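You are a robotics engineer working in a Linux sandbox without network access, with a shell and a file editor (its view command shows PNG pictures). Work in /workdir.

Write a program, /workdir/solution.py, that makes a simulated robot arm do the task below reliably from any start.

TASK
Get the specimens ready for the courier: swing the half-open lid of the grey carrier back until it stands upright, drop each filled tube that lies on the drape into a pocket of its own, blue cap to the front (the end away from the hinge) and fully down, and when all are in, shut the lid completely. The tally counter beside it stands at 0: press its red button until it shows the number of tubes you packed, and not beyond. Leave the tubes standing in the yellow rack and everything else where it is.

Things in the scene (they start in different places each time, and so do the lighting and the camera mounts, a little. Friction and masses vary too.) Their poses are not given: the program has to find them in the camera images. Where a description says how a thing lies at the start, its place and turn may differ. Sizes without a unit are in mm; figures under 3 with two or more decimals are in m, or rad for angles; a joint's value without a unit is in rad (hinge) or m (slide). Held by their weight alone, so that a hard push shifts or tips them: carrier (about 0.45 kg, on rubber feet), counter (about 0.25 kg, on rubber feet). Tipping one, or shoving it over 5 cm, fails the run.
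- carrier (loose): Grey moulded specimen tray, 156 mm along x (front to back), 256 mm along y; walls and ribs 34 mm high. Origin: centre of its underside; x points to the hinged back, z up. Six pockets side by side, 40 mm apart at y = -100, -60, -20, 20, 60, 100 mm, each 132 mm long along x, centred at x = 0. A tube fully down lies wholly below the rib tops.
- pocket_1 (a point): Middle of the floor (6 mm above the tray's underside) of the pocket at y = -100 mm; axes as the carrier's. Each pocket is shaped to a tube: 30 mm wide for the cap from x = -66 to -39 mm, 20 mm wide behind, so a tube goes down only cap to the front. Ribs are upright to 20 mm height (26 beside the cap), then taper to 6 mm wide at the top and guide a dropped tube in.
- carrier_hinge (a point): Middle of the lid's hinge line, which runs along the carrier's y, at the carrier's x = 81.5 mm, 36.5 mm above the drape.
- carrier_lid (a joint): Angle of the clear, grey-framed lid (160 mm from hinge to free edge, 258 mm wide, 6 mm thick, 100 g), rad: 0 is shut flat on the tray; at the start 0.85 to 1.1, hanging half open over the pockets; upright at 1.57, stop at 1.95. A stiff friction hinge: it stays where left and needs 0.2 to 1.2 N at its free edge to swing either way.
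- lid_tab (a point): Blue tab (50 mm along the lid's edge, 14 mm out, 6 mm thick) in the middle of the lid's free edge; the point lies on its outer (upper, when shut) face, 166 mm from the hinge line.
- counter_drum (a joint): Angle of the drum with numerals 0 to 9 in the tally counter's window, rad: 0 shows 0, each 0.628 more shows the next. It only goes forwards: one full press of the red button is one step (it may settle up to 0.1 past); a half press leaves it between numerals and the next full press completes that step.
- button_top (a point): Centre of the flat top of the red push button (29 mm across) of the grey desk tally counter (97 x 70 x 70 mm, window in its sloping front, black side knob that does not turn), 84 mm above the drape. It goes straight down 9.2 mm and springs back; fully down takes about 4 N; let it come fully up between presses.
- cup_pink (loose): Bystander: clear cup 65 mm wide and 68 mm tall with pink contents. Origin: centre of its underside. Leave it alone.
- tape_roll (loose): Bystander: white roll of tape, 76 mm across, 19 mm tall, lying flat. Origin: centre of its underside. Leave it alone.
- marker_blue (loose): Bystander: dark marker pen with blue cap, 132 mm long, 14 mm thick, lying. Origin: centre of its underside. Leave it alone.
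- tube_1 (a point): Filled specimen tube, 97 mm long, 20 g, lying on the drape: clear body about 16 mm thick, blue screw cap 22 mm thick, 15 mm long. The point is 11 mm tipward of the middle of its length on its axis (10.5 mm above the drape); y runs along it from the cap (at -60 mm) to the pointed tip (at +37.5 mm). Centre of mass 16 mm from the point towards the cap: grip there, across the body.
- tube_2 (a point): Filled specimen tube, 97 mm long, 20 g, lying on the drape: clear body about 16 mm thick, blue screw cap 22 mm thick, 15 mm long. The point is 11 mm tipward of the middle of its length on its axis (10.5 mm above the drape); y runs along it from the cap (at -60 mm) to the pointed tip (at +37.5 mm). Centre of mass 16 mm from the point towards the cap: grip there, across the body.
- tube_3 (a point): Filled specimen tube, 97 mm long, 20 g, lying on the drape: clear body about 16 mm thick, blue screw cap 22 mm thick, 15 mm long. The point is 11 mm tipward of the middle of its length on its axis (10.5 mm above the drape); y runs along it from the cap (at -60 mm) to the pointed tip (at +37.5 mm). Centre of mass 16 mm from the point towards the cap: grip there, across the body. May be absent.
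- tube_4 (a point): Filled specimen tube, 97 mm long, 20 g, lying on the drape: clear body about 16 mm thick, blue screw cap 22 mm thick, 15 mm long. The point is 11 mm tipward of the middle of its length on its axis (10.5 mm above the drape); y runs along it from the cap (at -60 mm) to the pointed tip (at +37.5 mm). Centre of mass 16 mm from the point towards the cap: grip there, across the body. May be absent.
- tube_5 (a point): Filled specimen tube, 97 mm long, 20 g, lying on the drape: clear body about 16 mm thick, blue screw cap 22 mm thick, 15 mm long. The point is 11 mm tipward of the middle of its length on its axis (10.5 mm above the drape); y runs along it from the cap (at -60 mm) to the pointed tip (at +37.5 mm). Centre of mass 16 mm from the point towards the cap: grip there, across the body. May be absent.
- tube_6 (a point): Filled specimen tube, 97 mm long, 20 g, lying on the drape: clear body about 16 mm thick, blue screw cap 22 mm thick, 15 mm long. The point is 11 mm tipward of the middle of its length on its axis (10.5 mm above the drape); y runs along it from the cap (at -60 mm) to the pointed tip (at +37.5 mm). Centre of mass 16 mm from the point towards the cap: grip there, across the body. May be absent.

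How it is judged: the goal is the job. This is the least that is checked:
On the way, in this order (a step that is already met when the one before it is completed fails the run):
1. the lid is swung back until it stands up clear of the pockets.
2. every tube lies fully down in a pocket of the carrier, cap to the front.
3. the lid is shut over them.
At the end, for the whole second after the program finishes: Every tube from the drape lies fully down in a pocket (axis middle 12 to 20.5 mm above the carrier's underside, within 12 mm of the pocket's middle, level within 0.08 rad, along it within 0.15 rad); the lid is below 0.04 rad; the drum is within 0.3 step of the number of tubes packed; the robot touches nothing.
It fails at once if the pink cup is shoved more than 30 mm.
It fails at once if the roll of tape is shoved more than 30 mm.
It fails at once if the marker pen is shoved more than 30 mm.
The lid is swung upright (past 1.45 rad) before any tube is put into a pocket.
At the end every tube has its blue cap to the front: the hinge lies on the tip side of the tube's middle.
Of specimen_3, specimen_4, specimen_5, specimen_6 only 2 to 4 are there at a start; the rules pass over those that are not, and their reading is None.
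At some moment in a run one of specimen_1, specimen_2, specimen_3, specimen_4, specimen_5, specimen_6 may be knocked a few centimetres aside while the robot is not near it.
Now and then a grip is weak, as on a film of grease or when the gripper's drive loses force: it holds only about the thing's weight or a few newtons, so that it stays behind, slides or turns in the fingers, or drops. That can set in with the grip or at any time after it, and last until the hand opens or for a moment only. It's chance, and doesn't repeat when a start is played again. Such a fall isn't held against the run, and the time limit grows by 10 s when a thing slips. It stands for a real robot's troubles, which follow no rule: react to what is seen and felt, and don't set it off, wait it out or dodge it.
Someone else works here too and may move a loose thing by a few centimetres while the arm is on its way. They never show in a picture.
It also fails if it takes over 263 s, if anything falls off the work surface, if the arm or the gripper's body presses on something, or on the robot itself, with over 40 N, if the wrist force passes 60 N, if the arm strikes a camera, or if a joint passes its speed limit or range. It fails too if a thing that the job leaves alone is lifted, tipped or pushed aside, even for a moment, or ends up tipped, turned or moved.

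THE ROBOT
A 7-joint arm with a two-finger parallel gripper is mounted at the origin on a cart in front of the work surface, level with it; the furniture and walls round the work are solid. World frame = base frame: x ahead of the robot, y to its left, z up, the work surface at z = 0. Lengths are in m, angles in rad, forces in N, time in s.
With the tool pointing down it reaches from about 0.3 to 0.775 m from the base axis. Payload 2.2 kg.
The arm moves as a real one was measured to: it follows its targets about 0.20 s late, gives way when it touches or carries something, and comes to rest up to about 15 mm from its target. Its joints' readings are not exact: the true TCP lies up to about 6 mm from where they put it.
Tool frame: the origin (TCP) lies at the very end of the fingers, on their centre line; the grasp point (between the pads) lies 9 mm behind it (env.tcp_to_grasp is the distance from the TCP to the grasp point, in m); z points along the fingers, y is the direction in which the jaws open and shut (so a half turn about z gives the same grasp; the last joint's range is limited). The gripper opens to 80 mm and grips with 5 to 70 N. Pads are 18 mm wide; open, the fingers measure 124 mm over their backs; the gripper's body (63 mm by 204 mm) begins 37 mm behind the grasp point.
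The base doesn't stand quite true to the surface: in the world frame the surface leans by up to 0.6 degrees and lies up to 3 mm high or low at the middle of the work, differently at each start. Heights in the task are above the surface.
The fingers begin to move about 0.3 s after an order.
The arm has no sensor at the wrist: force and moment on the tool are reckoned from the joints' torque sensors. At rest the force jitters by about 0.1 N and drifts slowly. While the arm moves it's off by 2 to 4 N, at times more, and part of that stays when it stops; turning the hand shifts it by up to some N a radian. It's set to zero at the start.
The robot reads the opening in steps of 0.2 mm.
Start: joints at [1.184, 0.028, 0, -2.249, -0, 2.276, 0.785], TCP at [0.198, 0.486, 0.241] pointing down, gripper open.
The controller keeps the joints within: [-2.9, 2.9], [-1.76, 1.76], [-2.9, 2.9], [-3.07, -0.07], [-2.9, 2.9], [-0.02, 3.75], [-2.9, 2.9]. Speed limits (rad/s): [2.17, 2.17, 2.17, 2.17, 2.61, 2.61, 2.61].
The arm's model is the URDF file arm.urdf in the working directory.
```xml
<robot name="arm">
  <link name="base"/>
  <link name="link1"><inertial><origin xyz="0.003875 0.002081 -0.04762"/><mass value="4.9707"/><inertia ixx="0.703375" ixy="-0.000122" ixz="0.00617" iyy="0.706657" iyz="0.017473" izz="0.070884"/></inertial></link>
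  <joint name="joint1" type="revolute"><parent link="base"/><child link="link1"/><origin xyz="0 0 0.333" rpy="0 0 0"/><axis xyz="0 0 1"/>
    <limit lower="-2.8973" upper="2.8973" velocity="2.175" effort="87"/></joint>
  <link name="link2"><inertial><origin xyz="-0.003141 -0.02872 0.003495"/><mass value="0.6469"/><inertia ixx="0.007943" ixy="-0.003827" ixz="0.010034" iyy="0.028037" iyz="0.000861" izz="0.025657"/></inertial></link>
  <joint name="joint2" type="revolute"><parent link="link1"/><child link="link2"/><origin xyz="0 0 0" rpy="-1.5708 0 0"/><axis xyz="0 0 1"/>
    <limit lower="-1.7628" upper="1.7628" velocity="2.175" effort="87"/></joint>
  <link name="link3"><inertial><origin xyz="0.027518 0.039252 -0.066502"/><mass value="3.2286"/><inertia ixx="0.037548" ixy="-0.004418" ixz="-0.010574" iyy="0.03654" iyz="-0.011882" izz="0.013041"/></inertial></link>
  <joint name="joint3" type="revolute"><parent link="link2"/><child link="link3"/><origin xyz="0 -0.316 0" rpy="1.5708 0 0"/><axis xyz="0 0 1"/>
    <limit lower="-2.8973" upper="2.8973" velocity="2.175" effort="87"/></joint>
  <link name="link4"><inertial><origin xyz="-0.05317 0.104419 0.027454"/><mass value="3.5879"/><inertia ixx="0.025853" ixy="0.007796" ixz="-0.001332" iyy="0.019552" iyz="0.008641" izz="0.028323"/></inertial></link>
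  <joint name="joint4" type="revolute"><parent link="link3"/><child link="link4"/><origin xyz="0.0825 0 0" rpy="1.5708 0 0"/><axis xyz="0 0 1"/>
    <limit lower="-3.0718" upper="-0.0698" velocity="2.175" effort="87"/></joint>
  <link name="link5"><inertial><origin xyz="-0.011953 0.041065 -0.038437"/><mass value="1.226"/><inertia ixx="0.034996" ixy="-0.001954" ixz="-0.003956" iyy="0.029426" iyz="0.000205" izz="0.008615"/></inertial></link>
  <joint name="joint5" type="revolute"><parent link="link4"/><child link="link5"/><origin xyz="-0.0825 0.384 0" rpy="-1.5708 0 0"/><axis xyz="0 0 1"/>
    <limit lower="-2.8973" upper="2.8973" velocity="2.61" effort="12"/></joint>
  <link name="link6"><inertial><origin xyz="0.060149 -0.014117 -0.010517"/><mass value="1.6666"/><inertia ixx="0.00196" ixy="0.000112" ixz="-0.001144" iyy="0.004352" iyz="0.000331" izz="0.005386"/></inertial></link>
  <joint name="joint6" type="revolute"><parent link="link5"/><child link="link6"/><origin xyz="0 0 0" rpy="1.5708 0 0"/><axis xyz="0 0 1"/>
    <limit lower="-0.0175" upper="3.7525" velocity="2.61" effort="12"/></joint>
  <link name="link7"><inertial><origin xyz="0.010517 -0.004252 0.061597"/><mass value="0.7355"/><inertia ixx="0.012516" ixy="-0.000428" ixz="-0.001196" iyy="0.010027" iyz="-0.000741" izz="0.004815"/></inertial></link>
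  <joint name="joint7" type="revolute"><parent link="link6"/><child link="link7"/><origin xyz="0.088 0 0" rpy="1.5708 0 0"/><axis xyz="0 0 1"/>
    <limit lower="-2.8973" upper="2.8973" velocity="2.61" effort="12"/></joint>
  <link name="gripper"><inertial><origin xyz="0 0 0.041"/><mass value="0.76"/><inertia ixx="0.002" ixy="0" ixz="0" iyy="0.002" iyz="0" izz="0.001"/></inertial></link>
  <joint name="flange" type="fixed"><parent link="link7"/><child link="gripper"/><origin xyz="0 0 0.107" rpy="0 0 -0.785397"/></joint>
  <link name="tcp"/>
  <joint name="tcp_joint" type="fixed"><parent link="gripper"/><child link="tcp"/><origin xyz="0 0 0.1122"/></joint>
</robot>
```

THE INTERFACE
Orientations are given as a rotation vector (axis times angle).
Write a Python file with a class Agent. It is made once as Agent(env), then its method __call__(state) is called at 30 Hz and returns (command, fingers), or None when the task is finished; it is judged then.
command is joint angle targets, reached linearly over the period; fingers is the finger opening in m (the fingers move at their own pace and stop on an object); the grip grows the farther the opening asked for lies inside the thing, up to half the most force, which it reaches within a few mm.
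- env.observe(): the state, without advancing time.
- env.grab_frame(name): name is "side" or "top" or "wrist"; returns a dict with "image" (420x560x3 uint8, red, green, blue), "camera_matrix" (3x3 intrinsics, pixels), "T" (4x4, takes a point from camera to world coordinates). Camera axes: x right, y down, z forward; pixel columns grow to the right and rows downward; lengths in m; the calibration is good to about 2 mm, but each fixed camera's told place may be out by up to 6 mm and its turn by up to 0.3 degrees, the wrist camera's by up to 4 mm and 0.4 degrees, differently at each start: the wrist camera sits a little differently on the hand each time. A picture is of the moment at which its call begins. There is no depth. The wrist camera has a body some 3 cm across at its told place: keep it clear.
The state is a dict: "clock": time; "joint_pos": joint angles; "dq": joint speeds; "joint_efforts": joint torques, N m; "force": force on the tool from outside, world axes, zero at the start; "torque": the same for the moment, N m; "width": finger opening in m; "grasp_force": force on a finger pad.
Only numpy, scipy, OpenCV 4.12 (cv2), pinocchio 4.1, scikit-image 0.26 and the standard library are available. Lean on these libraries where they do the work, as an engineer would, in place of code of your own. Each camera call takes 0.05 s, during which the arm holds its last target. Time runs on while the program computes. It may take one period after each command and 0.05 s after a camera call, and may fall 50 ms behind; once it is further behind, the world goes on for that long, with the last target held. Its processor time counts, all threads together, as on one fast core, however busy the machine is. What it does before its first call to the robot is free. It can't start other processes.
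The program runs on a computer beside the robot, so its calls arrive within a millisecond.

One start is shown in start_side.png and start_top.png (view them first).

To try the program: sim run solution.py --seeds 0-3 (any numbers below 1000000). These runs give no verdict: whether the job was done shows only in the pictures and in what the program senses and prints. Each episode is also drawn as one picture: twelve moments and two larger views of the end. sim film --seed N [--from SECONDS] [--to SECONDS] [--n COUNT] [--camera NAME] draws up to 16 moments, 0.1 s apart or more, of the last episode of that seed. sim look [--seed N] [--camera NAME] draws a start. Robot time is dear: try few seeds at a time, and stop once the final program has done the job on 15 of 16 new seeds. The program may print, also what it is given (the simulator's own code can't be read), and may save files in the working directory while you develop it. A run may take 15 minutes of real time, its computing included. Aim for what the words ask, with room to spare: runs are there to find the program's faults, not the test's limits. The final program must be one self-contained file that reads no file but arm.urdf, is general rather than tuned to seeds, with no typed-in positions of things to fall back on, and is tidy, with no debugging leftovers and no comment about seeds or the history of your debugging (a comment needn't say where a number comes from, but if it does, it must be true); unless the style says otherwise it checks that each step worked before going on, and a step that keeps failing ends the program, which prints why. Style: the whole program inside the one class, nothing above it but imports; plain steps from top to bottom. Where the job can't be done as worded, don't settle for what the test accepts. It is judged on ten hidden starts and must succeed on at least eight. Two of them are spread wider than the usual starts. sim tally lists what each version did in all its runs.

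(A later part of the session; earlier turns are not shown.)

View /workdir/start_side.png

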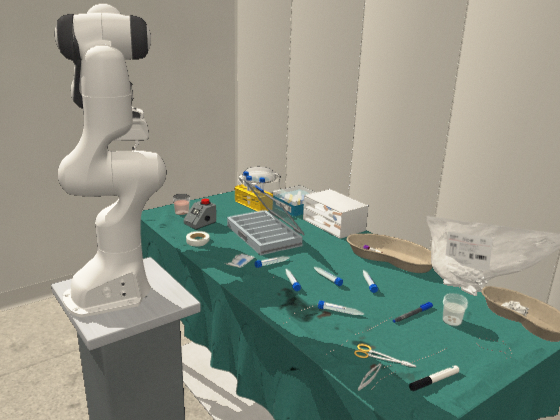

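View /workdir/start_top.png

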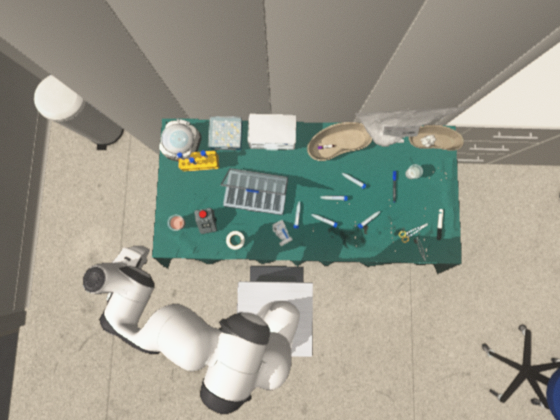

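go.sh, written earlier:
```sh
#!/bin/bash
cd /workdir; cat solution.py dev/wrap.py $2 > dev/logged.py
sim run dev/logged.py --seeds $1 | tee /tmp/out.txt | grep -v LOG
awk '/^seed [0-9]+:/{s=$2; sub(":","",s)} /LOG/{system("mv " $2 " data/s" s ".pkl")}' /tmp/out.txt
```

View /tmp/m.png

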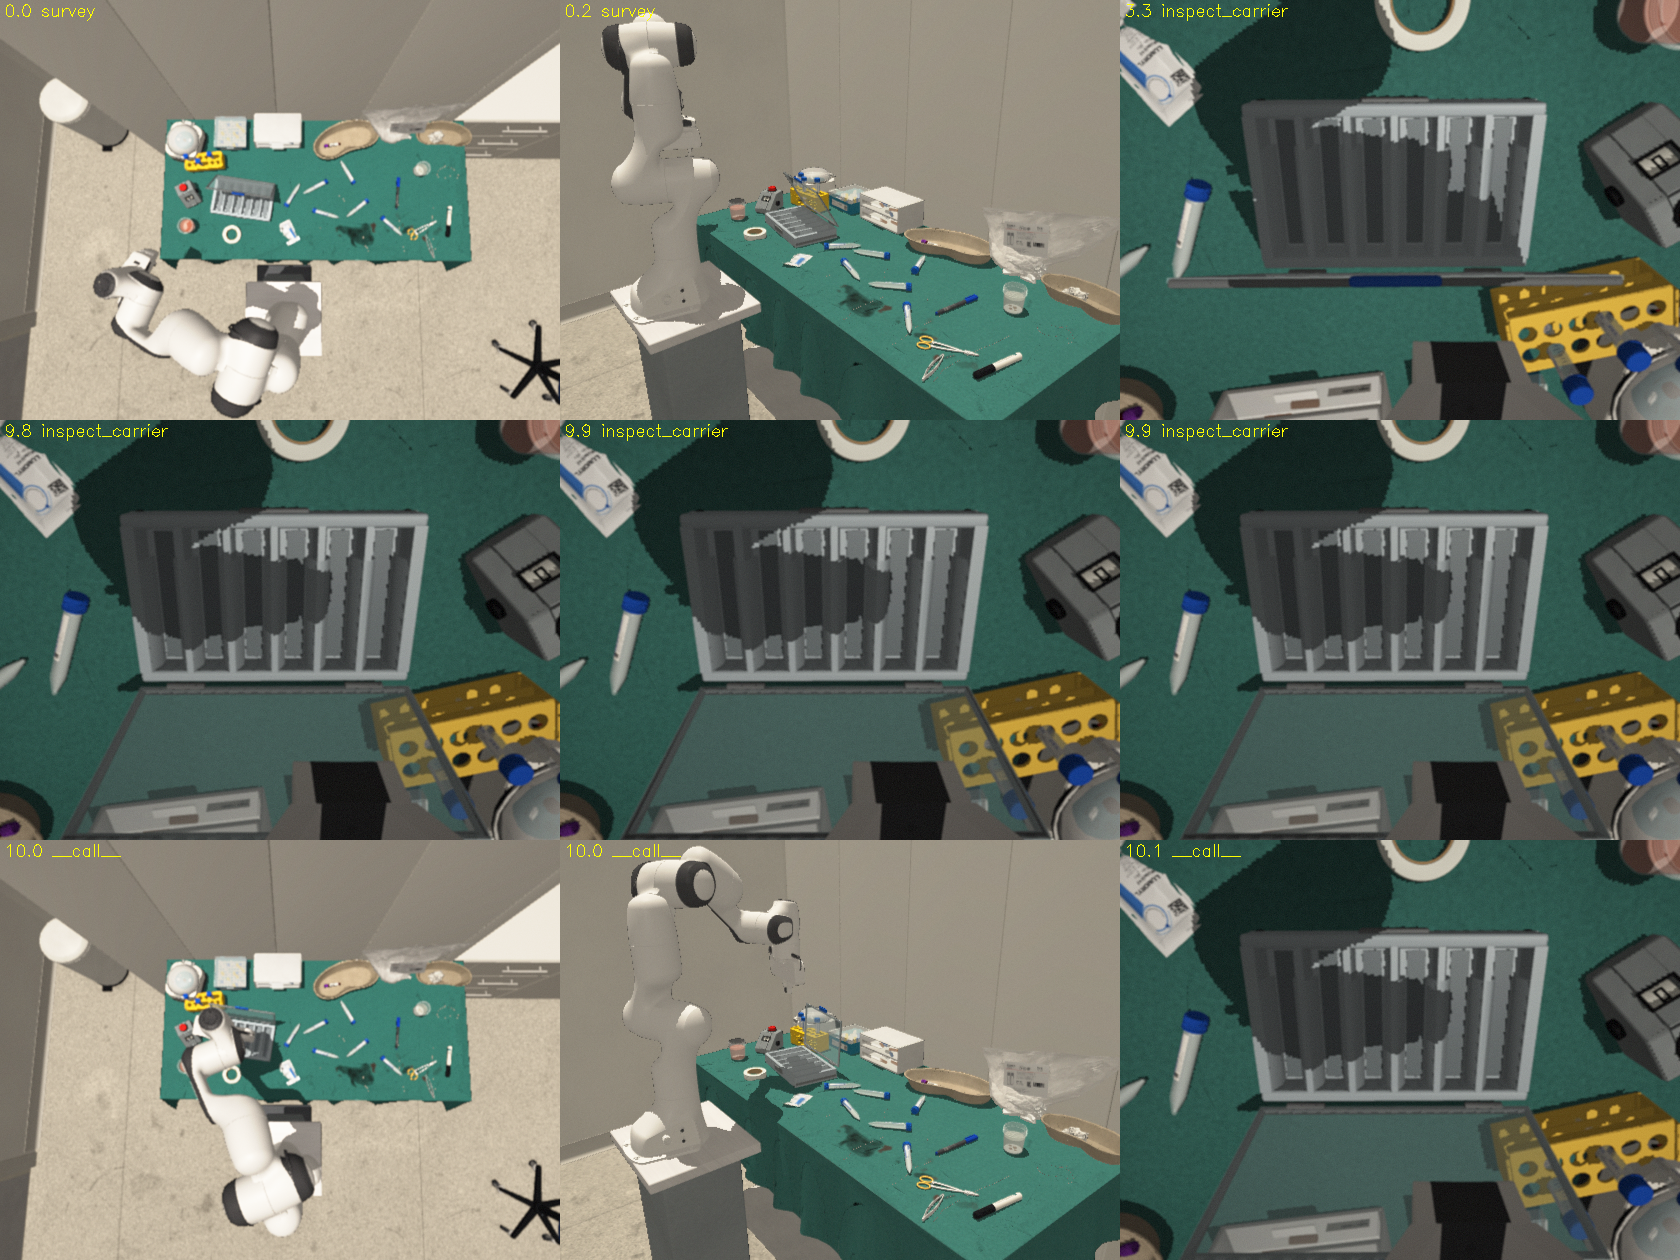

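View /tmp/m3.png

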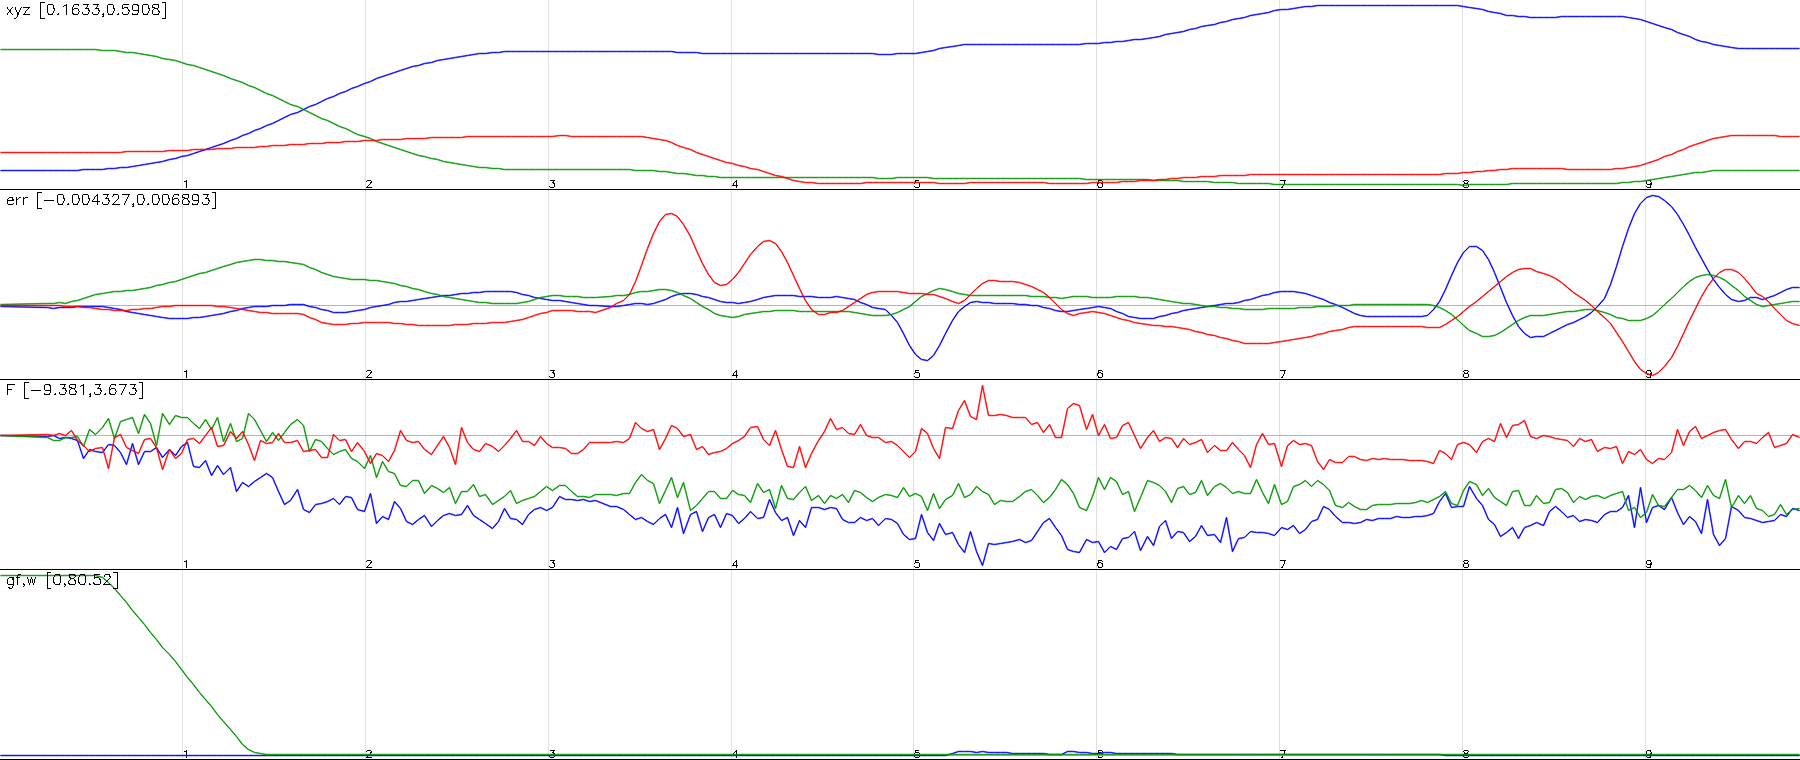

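```bash
cd /workdir; python3 - <<'E'
exec(open('dev/ed.py').read())
i=s.index('''        def pushing(angle):
            x, _, z = self.lid_point(angle, self.TAB_END)'''); j=s.index('        if self.lid < self.UPRIGHT - 0.10')
s=s[:i]+'''        def pushing(angle):  # the fingers rise a little faster than the tab, so that friction helps
            x, _, z = self.lid_point(angle, self.TAB_END)
            return self.over_carrier(x - 0.012, 0, z - 0.016 - 0.013 * (self.UPRIGHT - angle))

        if self.lid < self.UPRIGHT - 0.08:
            start = pushing(self.lid - 0.18)
            yield from self.move(self.at_height(start, 0.25), start, settle=0.1)
            yield from self.follow([pushing(a) for a in self.ramp(self.lid - 0.18, self.UPRIGHT, 2.6)])
            self.lid = self.UPRIGHT
            yield from self.move(self.over_carrier(0.05, 0, 0.21), settle=0)
            yield from self.inspect_lid()
'''+s[j:]
method('inspect_lid','''
    def inspect_lid(self):
        """Measures the lid's angle, looking first where its tab is expected and then along its arc."""
        for angle in (self.lid, 1.0, 1.5, 1.9):
            x = max(self.lid_point(angle, self.TAB_END)[0] - 0.045, -0.04)
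            lid = self.measure_lid((yield from self.inspect_carrier(x, 0.28)))
            if lid is not None:
                self.lid = lid
                return
        raise RuntimeError("the lid's blue tab is not to be seen")
''')
method('measure_lid','''
    def measure_lid(self, view):
        """The lid angle that puts the tab where the picture is blue, or None."""
        angles = np.arange(-0.1, 2.0, 0.01)
        tabs = [[self.lid_point(angle, radius, y) for radius in (0.163, 0.167, 0.171)
                 for y in (-0.02, -0.01, 0, 0.01, 0.02)] for angle in angles]
        blue = np.nan_to_num(self.sample(view, "blue", self.to_world(self.carrier, tabs)))
        score = ndimage.gaussian_filter1d(np.clip(blue, 0, 0.3).mean(axis=1), 3)
        return angles[score.argmax()] if score.max() > 0.06 else None
''')
rep('self.lid = self.measure_lid(top)\n','self.lid = self.measure_lid(top) or self.HALF_OPEN\n')
rep('LID_LENGTH, TAB_END, UPRIGHT = 0.160, 0.174, 1.62','LID_LENGTH, TAB_END = 0.160, 0.174\n    HALF_OPEN, UPRIGHT = 1.0, 1.62')
rep('''        self.lid = self.measure_lid(self.look("wrist"))
        if self.lid > 0.15:
            raise RuntimeError("the lid did not stay down")
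''','''        lid = self.measure_lid(self.look("wrist"))
        if lid is None or lid > 0.15:
            raise RuntimeError("the lid did not stay down")
        self.lid = 0.0
''')
save()
E
time dev/go.sh 0; rm /tmp/m*.png; python3 dev/show.py 0
```

View /tmp/m.png

```text
seed 0: stopped at 220.13 s: the program stopped with an error, or used up its computing time (220.13 s, 1.22 s of it while the program computed)
  peaks (forces smoothed over 0.04 s; joint_speed as a share of its limit): {'wrist_N': 13.41, 'joint_speed': 0.7}; upsets: ['specimen_2 knocked at 46.3 s']
  printed:
    Traceback (most recent call last):
      File "/workdir/dev/logged.py", line 854, in __call__
    OSError: [Errno 27] File too large
    57 s, pack next tube: there was no room for the fingers beside the tube.
    78 s, pack next tube: there was no room for the fingers beside the tube.
    104 s, pack next tube: the hand ran into something.
    115 s, pack next tube: there was no room for the fingers beside the tube.
    124 s, pack next tube: the hand ran into something.
    136 s, pack next tube: there was no room for the fingers beside the tube.
    145 s, pack next tube: the hand ran into something.
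    Done: 6 tubes packed, lid shut, button pressed 6 times.
seed 0 drawn, picture: /workdir/pics/film_5_0.png
1 run
0.0 measure_lid 1.08
3.3 measure_lid 1.05
3.3 inspect_lid [ 0.5142  0.1748  0.0084 -0.1454] 1.05
sh: -c: line 1: syntax error near unexpected token `('
sh: -c: line 1: `mv pickle.dump((s.F,s.L,s.N),open(name,'wb')); data/s0.pkl'

real	5m36.810s
user	0m0.041s
sys	0m0.023s
```

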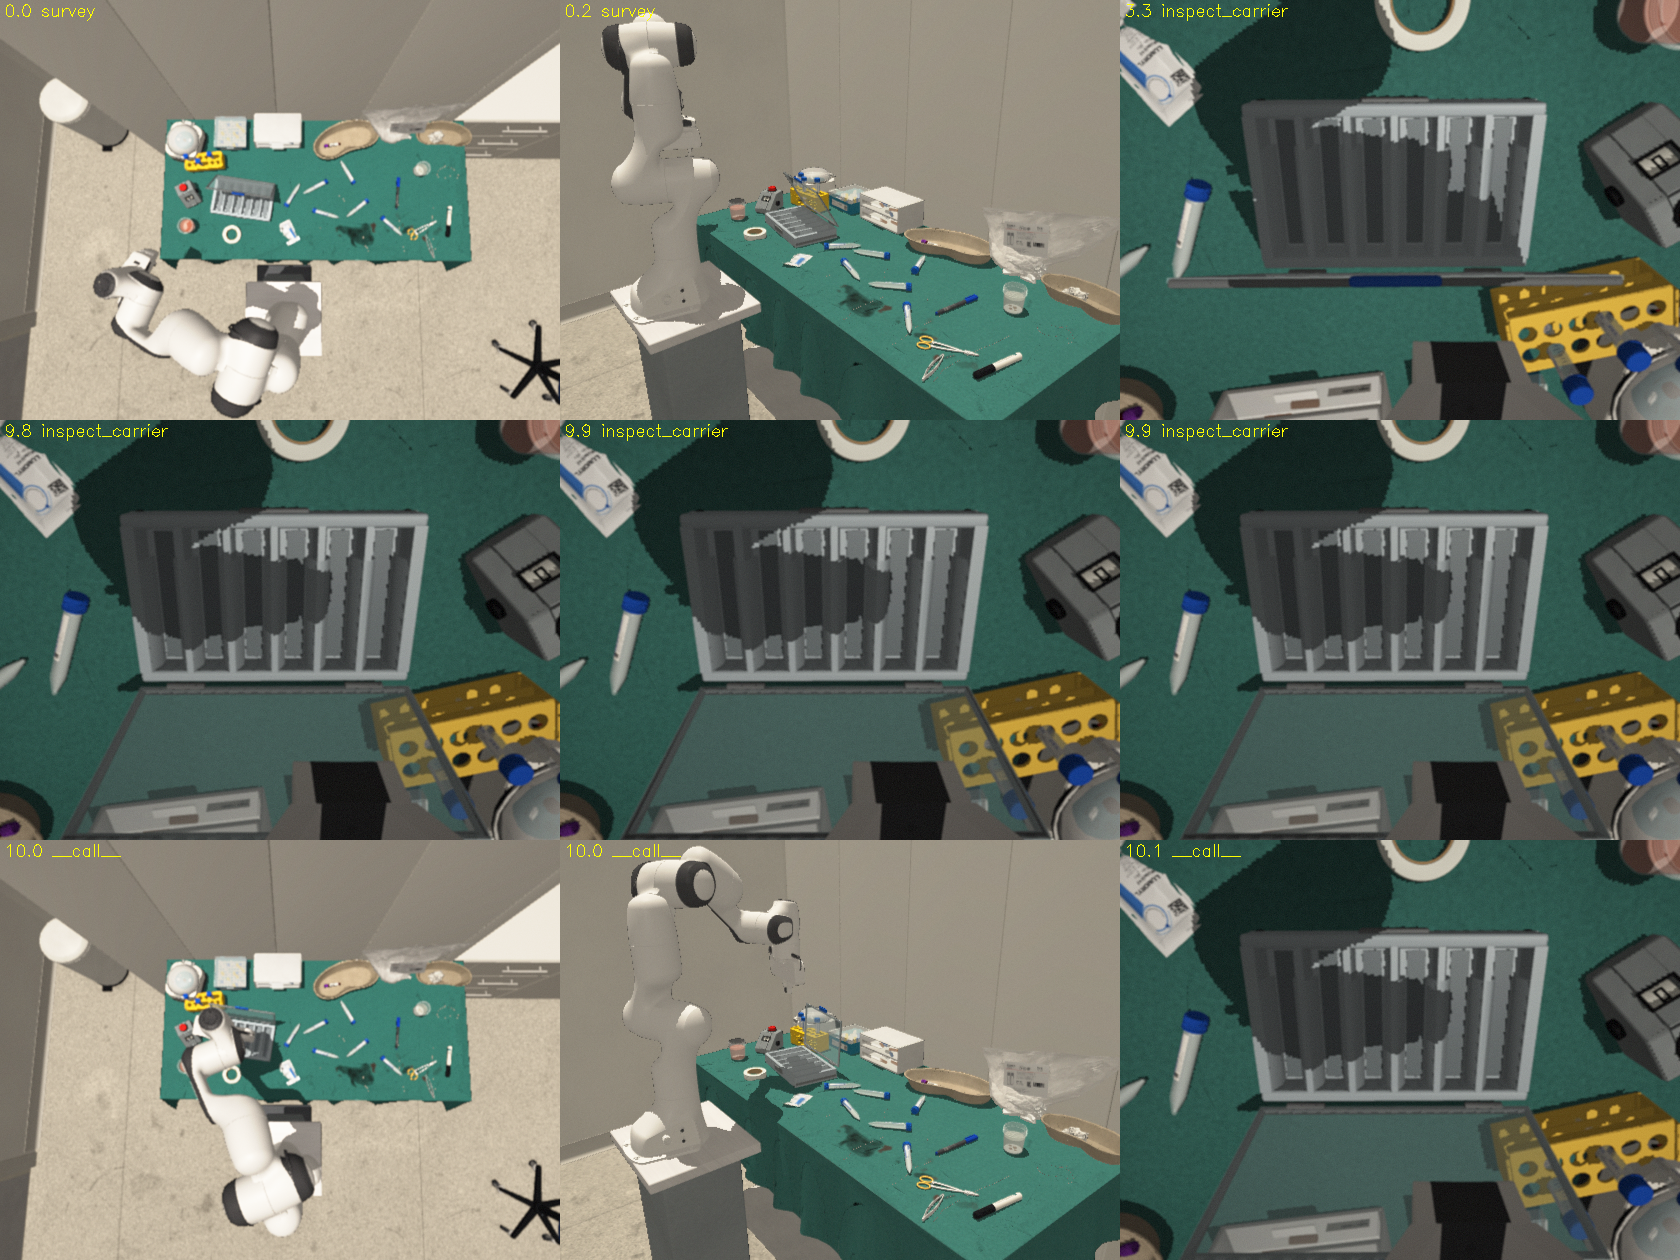

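```bash
cd /workdir; ls -la data/*.pkl; python3 - <<'E'
import sys,glob; sys.path.insert(0,'dev')
from off import *
u=pickle._Unpickler(open(glob.glob('data/run_*.pkl')[0],'rb'))
try: u.load()
except Exception as e: print(repr(e))
F=[x for st in u.metastack+[u.stack] for x in st if isinstance(x,dict) and 'cam' in x]; print(len(F))
pickle.dump(F,open('/tmp/F0.pkl','wb'))
it=[(f"{f['st']['clock']:.1f} {f['by']} {f['st']['force'].round()}",f['image']) for f in F if f['by']=='pick']
sheet(it,'/tmp/m.png',5,.7)
E
```

View /tmp/m.png

View /workdir/pics/film_5_0.png

```text
-rw-r--r-- 1 agent agent  2117967 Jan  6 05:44 data/p0.pkl
-rw-r--r-- 1 agent agent 20082578 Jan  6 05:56 data/p1.pkl
-rw-r--r-- 1 agent agent 67108864 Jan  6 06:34 data/run_86042_6420.pkl
-rw-r--r-- 1 agent agent  6524351 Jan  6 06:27 data/s0.pkl
EOFError()
94
```

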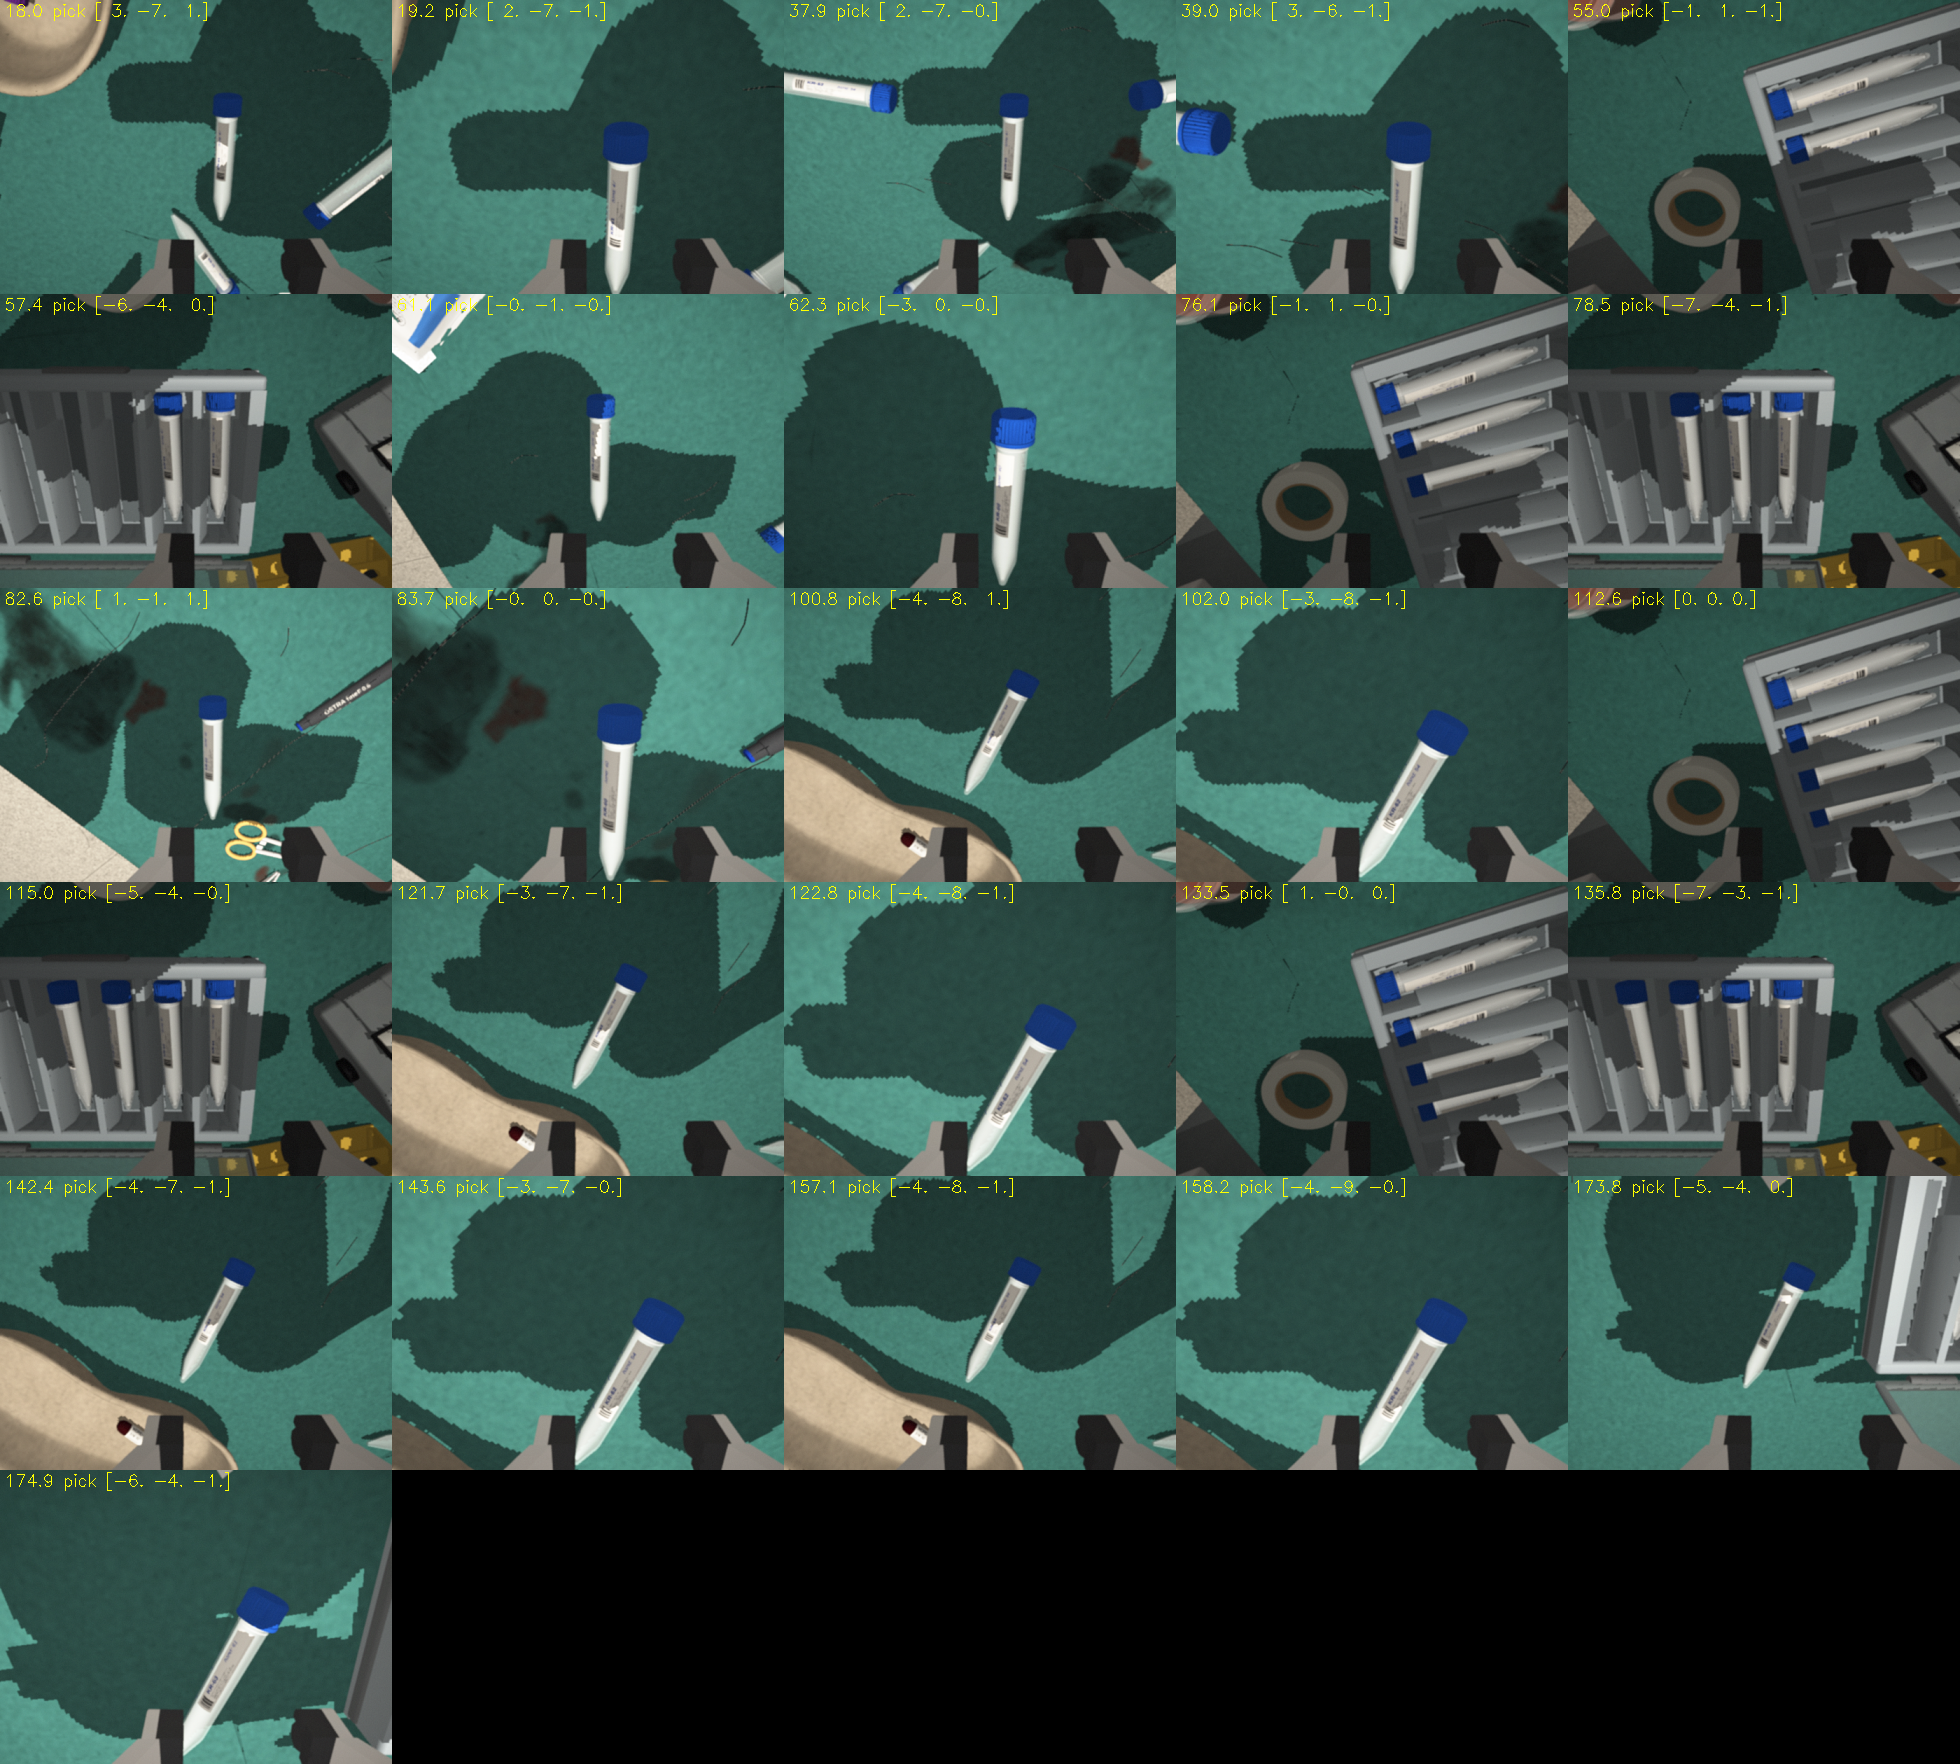

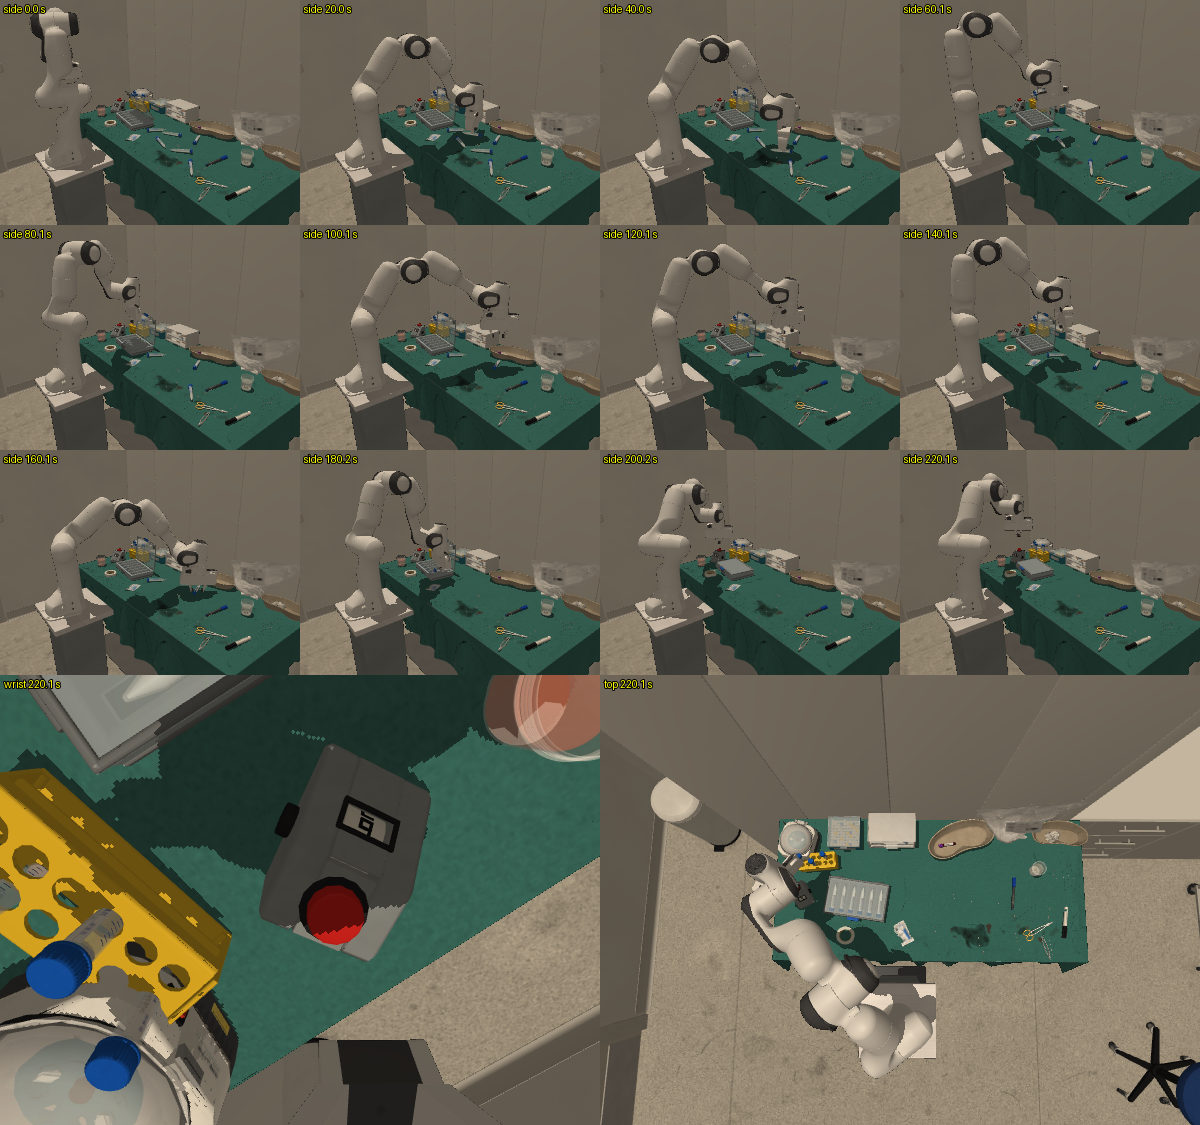

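```bash
cd /workdir; rm -f data/run_*.pkl; cat >> dev/off.py <<'E'
def replay(f):
    env.f[f['cam']]=f; env.q=f['st']['joint_pos']; a.state=f['st']
    if f['carrier'].ndim: a.carrier=f['carrier'].copy(); a.lid=float(f['lid'])
    a.level=float(f['level']); a.camera_shift=f['camera_shift'].copy(); return a.look(f['cam'])
def load(seed):
    F,L,N=[],[],[]
    with open(f'data/s{seed}.pkl','rb') as h:
        while True:
            try: k,v=pickle.load(h)
            except Exception: break
            if k=='F': v['image']=cv2.imdecode(v['image'],1)
            dict(F=F,L=L,N=N)[k].append(v)
    return F,L,N
E
python3 - <<'E'
import sys,glob; sys.path.insert(0,'dev')
from off import *
F=pickle.load(open('/tmp/F0.pkl','rb')); it=[]
for f in F:
    v=replay(f); t=f['st']['clock']
    if f['by']=='inspect_carrier' and t>20:
        a.carrier=a.fit_carrier(v,[0,1,2,3]); print(round(t,1),a.carrier,a.lid,a.level,[np.r_[a.to_local(a.carrier,x[:3])[:2]*1e3,x[3]-a.carrier[3]].round(1).tolist() for x in a.find_tubes(v,a.carrier[2]+.017,-9) if a.on_carrier(x[:3],.005)])
        if 50<t<60 or t>165: it.append((round(t,1),f['image']))
    if f['by']=='drop_in_pocket':
        a.opening=0; print('   ',round(t,1),a.measure_held_cap(v),a.track_carrier(v),a.carrier,a.to_local(a.carrier,v['hand'][:3]))
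        if t>175: it.append((round(t,1),f['image']))
sheet(it,'/tmp/m.png',3)
E
```

View /tmp/m.png

```text
    27.0 [ 0.0297 -0.0014  0.007 ] False [ 0.5117  0.1768  0.0059 -0.1404] [-0.0163 -0.2002  0.0579]
    28.7 [ 0.0296 -0.0013  0.0067] True [ 0.5089  0.1795  0.0059 -0.1404] [-0.0186  0.0964  0.0481]
    29.4 [ 0.0296 -0.0013  0.0068] True [ 0.5086  0.1795  0.0059 -0.1404] [-0.0229  0.0983  0.0425]
32.1 [ 0.512   0.177   0.0064 -0.1422] 1.589999999999999 0.003775974927049952 [[-55.5, 99.3, 3.2]]
32.8 [ 0.512   0.177   0.0062 -0.1415] 1.589999999999999 0.003775974927049952 [[-55.4, 99.4, 3.2]]
    46.8 [ 0.0296 -0.0013  0.0073] False [ 0.512   0.177   0.0062 -0.1413] [-0.0163 -0.2003  0.0576]
    48.4 [ 0.0297 -0.0012  0.0072] True [ 0.5086  0.1794  0.0062 -0.1413] [-0.0183  0.0565  0.0473]
    49.1 [ 0.0296 -0.0012  0.0073] True [ 0.5085  0.1794  0.0062 -0.1413] [-0.0223  0.0579  0.0422]
51.7 [ 0.512   0.177   0.0063 -0.1419] 1.589999999999999 0.003775974927049952 [[-57.7, 99.4, 3.1], [-55.0, 58.2, 3.2]]
52.4 [ 0.512   0.1769  0.0062 -0.1409] 1.589999999999999 0.003775974927049952 [[-57.9, 99.5, 1.3], [-55.0, 58.3, 3.2]]
58.5 [ 0.512   0.1769  0.0062 -0.1407] 1.589999999999999 0.003775974927049952 [[-57.8, 99.6, 3.1], [-55.0, 58.3, 3.2]]
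    68.0 [ 0.0358 -0.0014  0.0063] False [ 0.512   0.1769  0.0063 -0.141 ] [-0.0162 -0.2007  0.0572]
    69.5 [ 0.0357 -0.0014  0.006 ] True [ 0.5087  0.1791  0.0063 -0.141 ] [-0.0127  0.0165  0.0476]
    70.3 [ 0.0359 -0.0013  0.0065] True [ 0.5084  0.1791  0.0063 -0.141 ] [-0.0158  0.0185  0.0416]
72.8 [ 0.512   0.177   0.0063 -0.1417] 1.589999999999999 0.003775974927049952 [[-57.6, 99.5, 3.1], [-55.1, 58.2, 3.2], [-54.2, 18.5, 3.2]]
73.5 [ 0.512   0.1769  0.0061 -0.1411] 1.589999999999999 0.003775974927049952 [[-57.9, 99.6, 1.3], [-55.0, 58.2, 3.2], [-54.2, 18.6, 3.2]]
79.6 [ 0.5121  0.177   0.0062 -0.1408] 1.589999999999999 0.003775974927049952 [[-57.8, 99.5, 3.1], [-54.2, 18.6, 3.2], [-55.0, 58.2, 3.2]]
    89.9 [ 0.0345 -0.0012  0.0064] False [ 0.5121  0.177   0.0062 -0.1409] [-0.0166 -0.2009  0.0574]
    91.3 [ 0.0343 -0.0012  0.0058] True [ 0.5086  0.1789  0.0062 -0.1409] [-0.0138 -0.0231  0.0473]
    92.1 [ 0.0343 -0.0012  0.0062] True [ 0.5083  0.1789  0.0062 -0.1409] [-0.0172 -0.0219  0.0423]
94.7 [ 0.512   0.177   0.0063 -0.1411] 1.589999999999999 0.003775974927049952 [[-57.7, 99.5, 3.1], [-55.0, 58.1, 3.2], [-54.3, -21.4, 3.2], [-54.2, 18.6, 3.2]]
95.4 [ 0.512   0.1769  0.0062 -0.1407] 1.589999999999999 0.003775974927049952 [[-57.7, 99.6, 3.1], [-54.2, -21.4, 3.2], [-55.0, 58.3, 3.2], [-54.2, 18.7, 3.2]]
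110.0 [ 0.512   0.1769  0.0062 -0.1407] 1.589999999999999 0.003775974927049952 [[-57.7, 99.6, 1.3], [-55.0, 58.4, 3.2], [-54.3, -21.4, 3.2], [-54.2, 18.7, 3.2]]
116.2 [ 0.512   0.1769  0.0062 -0.1405] 1.589999999999999 0.003775974927049952 [[-57.8, 99.6, 3.1], [-54.3, -21.4, 3.2], [-54.2, 18.6, 3.2], [-55.0, 58.3, 3.2]]
130.9 [ 0.5121  0.1769  0.0062 -0.1402] 1.589999999999999 0.003775974927049952 [[-57.8, 99.6, 1.3], [-54.4, -21.3, 3.2], [-54.3, 18.7, 3.2], [-55.0, 58.3, 3.2]]
137.0 [ 0.5121  0.1769  0.0062 -0.1401] 1.589999999999999 0.003775974927049952 [[-57.8, 99.6, 3.1], [-54.3, -21.3, 3.2], [-54.2, 18.8, 3.2], [-55.0, 58.4, 3.2]]
151.6 [ 0.512   0.1769  0.0062 -0.1403] 1.589999999999999 0.003775974927049952 [[-57.9, 99.6, 3.1], [-54.4, -21.4, 3.2], [-54.2, 18.7, 3.2], [-55.0, 58.3, 3.2]]
    166.7 [ 0.0319 -0.0019  0.0076] False [ 0.512   0.1769  0.0063 -0.1406] [-0.0162 -0.2005  0.0577]
    168.0 [ 0.0315 -0.0022  0.0066] True [ 0.5082  0.1786  0.0063 -0.1406] [-0.0164 -0.0629  0.0472]
    168.8 [ 0.0314 -0.0022  0.0067] True [ 0.5078  0.1786  0.0063 -0.1406] [-0.0204 -0.0625  0.0421]
171.4 [ 0.5119  0.177   0.0063 -0.1421] 1.589999999999999 0.003775974927049952 [[-57.6, 99.5, 3.1], [-54.7, -61.2, 3.2], [-55.0, 58.2, 3.2], [-54.2, -21.4, 3.2], [-54.1, 18.6, 3.2]]
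172.2 [ 0.5119  0.177   0.0062 -0.1413] 1.589999999999999 0.003775974927049952 [[-57.6, 99.6, 3.1], [-54.8, -61.2, 3.2], [-54.9, 58.2, 3.2], [-54.2, -21.4, 3.2], [-54.2, 18.6, 3.2]]
    179.6 [ 0.0381 -0.0039  0.0056] False [ 0.5119  0.1769  0.0062 -0.1414] [-0.0163 -0.2003  0.0574]
    180.8 [ 0.038  -0.0039  0.0056] True [ 0.5081  0.1777  0.0062 -0.1414] [-0.0099 -0.1051  0.0482]
    181.6 [ 0.0381 -0.0038  0.006 ] True [ 0.508   0.1779  0.0062 -0.1414] [-0.0146 -0.1054  0.0417]
184.2 [ 0.5119  0.1771  0.0063 -0.141 ] 1.589999999999999 0.003775974927049952 [[-57.5, 99.5, 3.1], [-54.8, -61.1, 3.2], [-55.0, 58.2, 3.2], [-54.2, -21.4, 3.2], [-54.1, 18.5, 3.2], [-54.0, -102.4, 3.2]]
185.0 [ 0.5119  0.1769  0.0062 -0.1407] 1.589999999999999 0.003775974927049952 [[-57.6, 99.6, 3.1], [-54.8, -61.1, 3.2], [-54.0, -102.3, 3.2], [-54.9, 58.3, 3.2], [-54.2, -21.3, 3.2], [-54.1, 18.7, 3.2]]
188.9 [ 0.512   0.1769  0.0062 -0.141 ] 1.589999999999999 0.003775974927049952 [[-57.7, 99.6, 3.1], [-54.8, -61.1, 3.2], [-54.0, -102.3, 3.2], [-54.2, -21.4, 3.2], [-54.2, 18.6, 3.2], [-54.9, 58.2, 3.2]]
190.2 [ 0.5116  0.174   0.0066 -0.144 ] 1.589999999999999 0.003775974927049952 [[-55.2, 98.2, 3.2], [-51.0, -101.9, 3.2], [-51.7, -60.8, 3.2], [-51.7, 58.2, 3.2], [-51.2, -21.1, 3.2], [-50.9, 18.9, 3.2]]
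```

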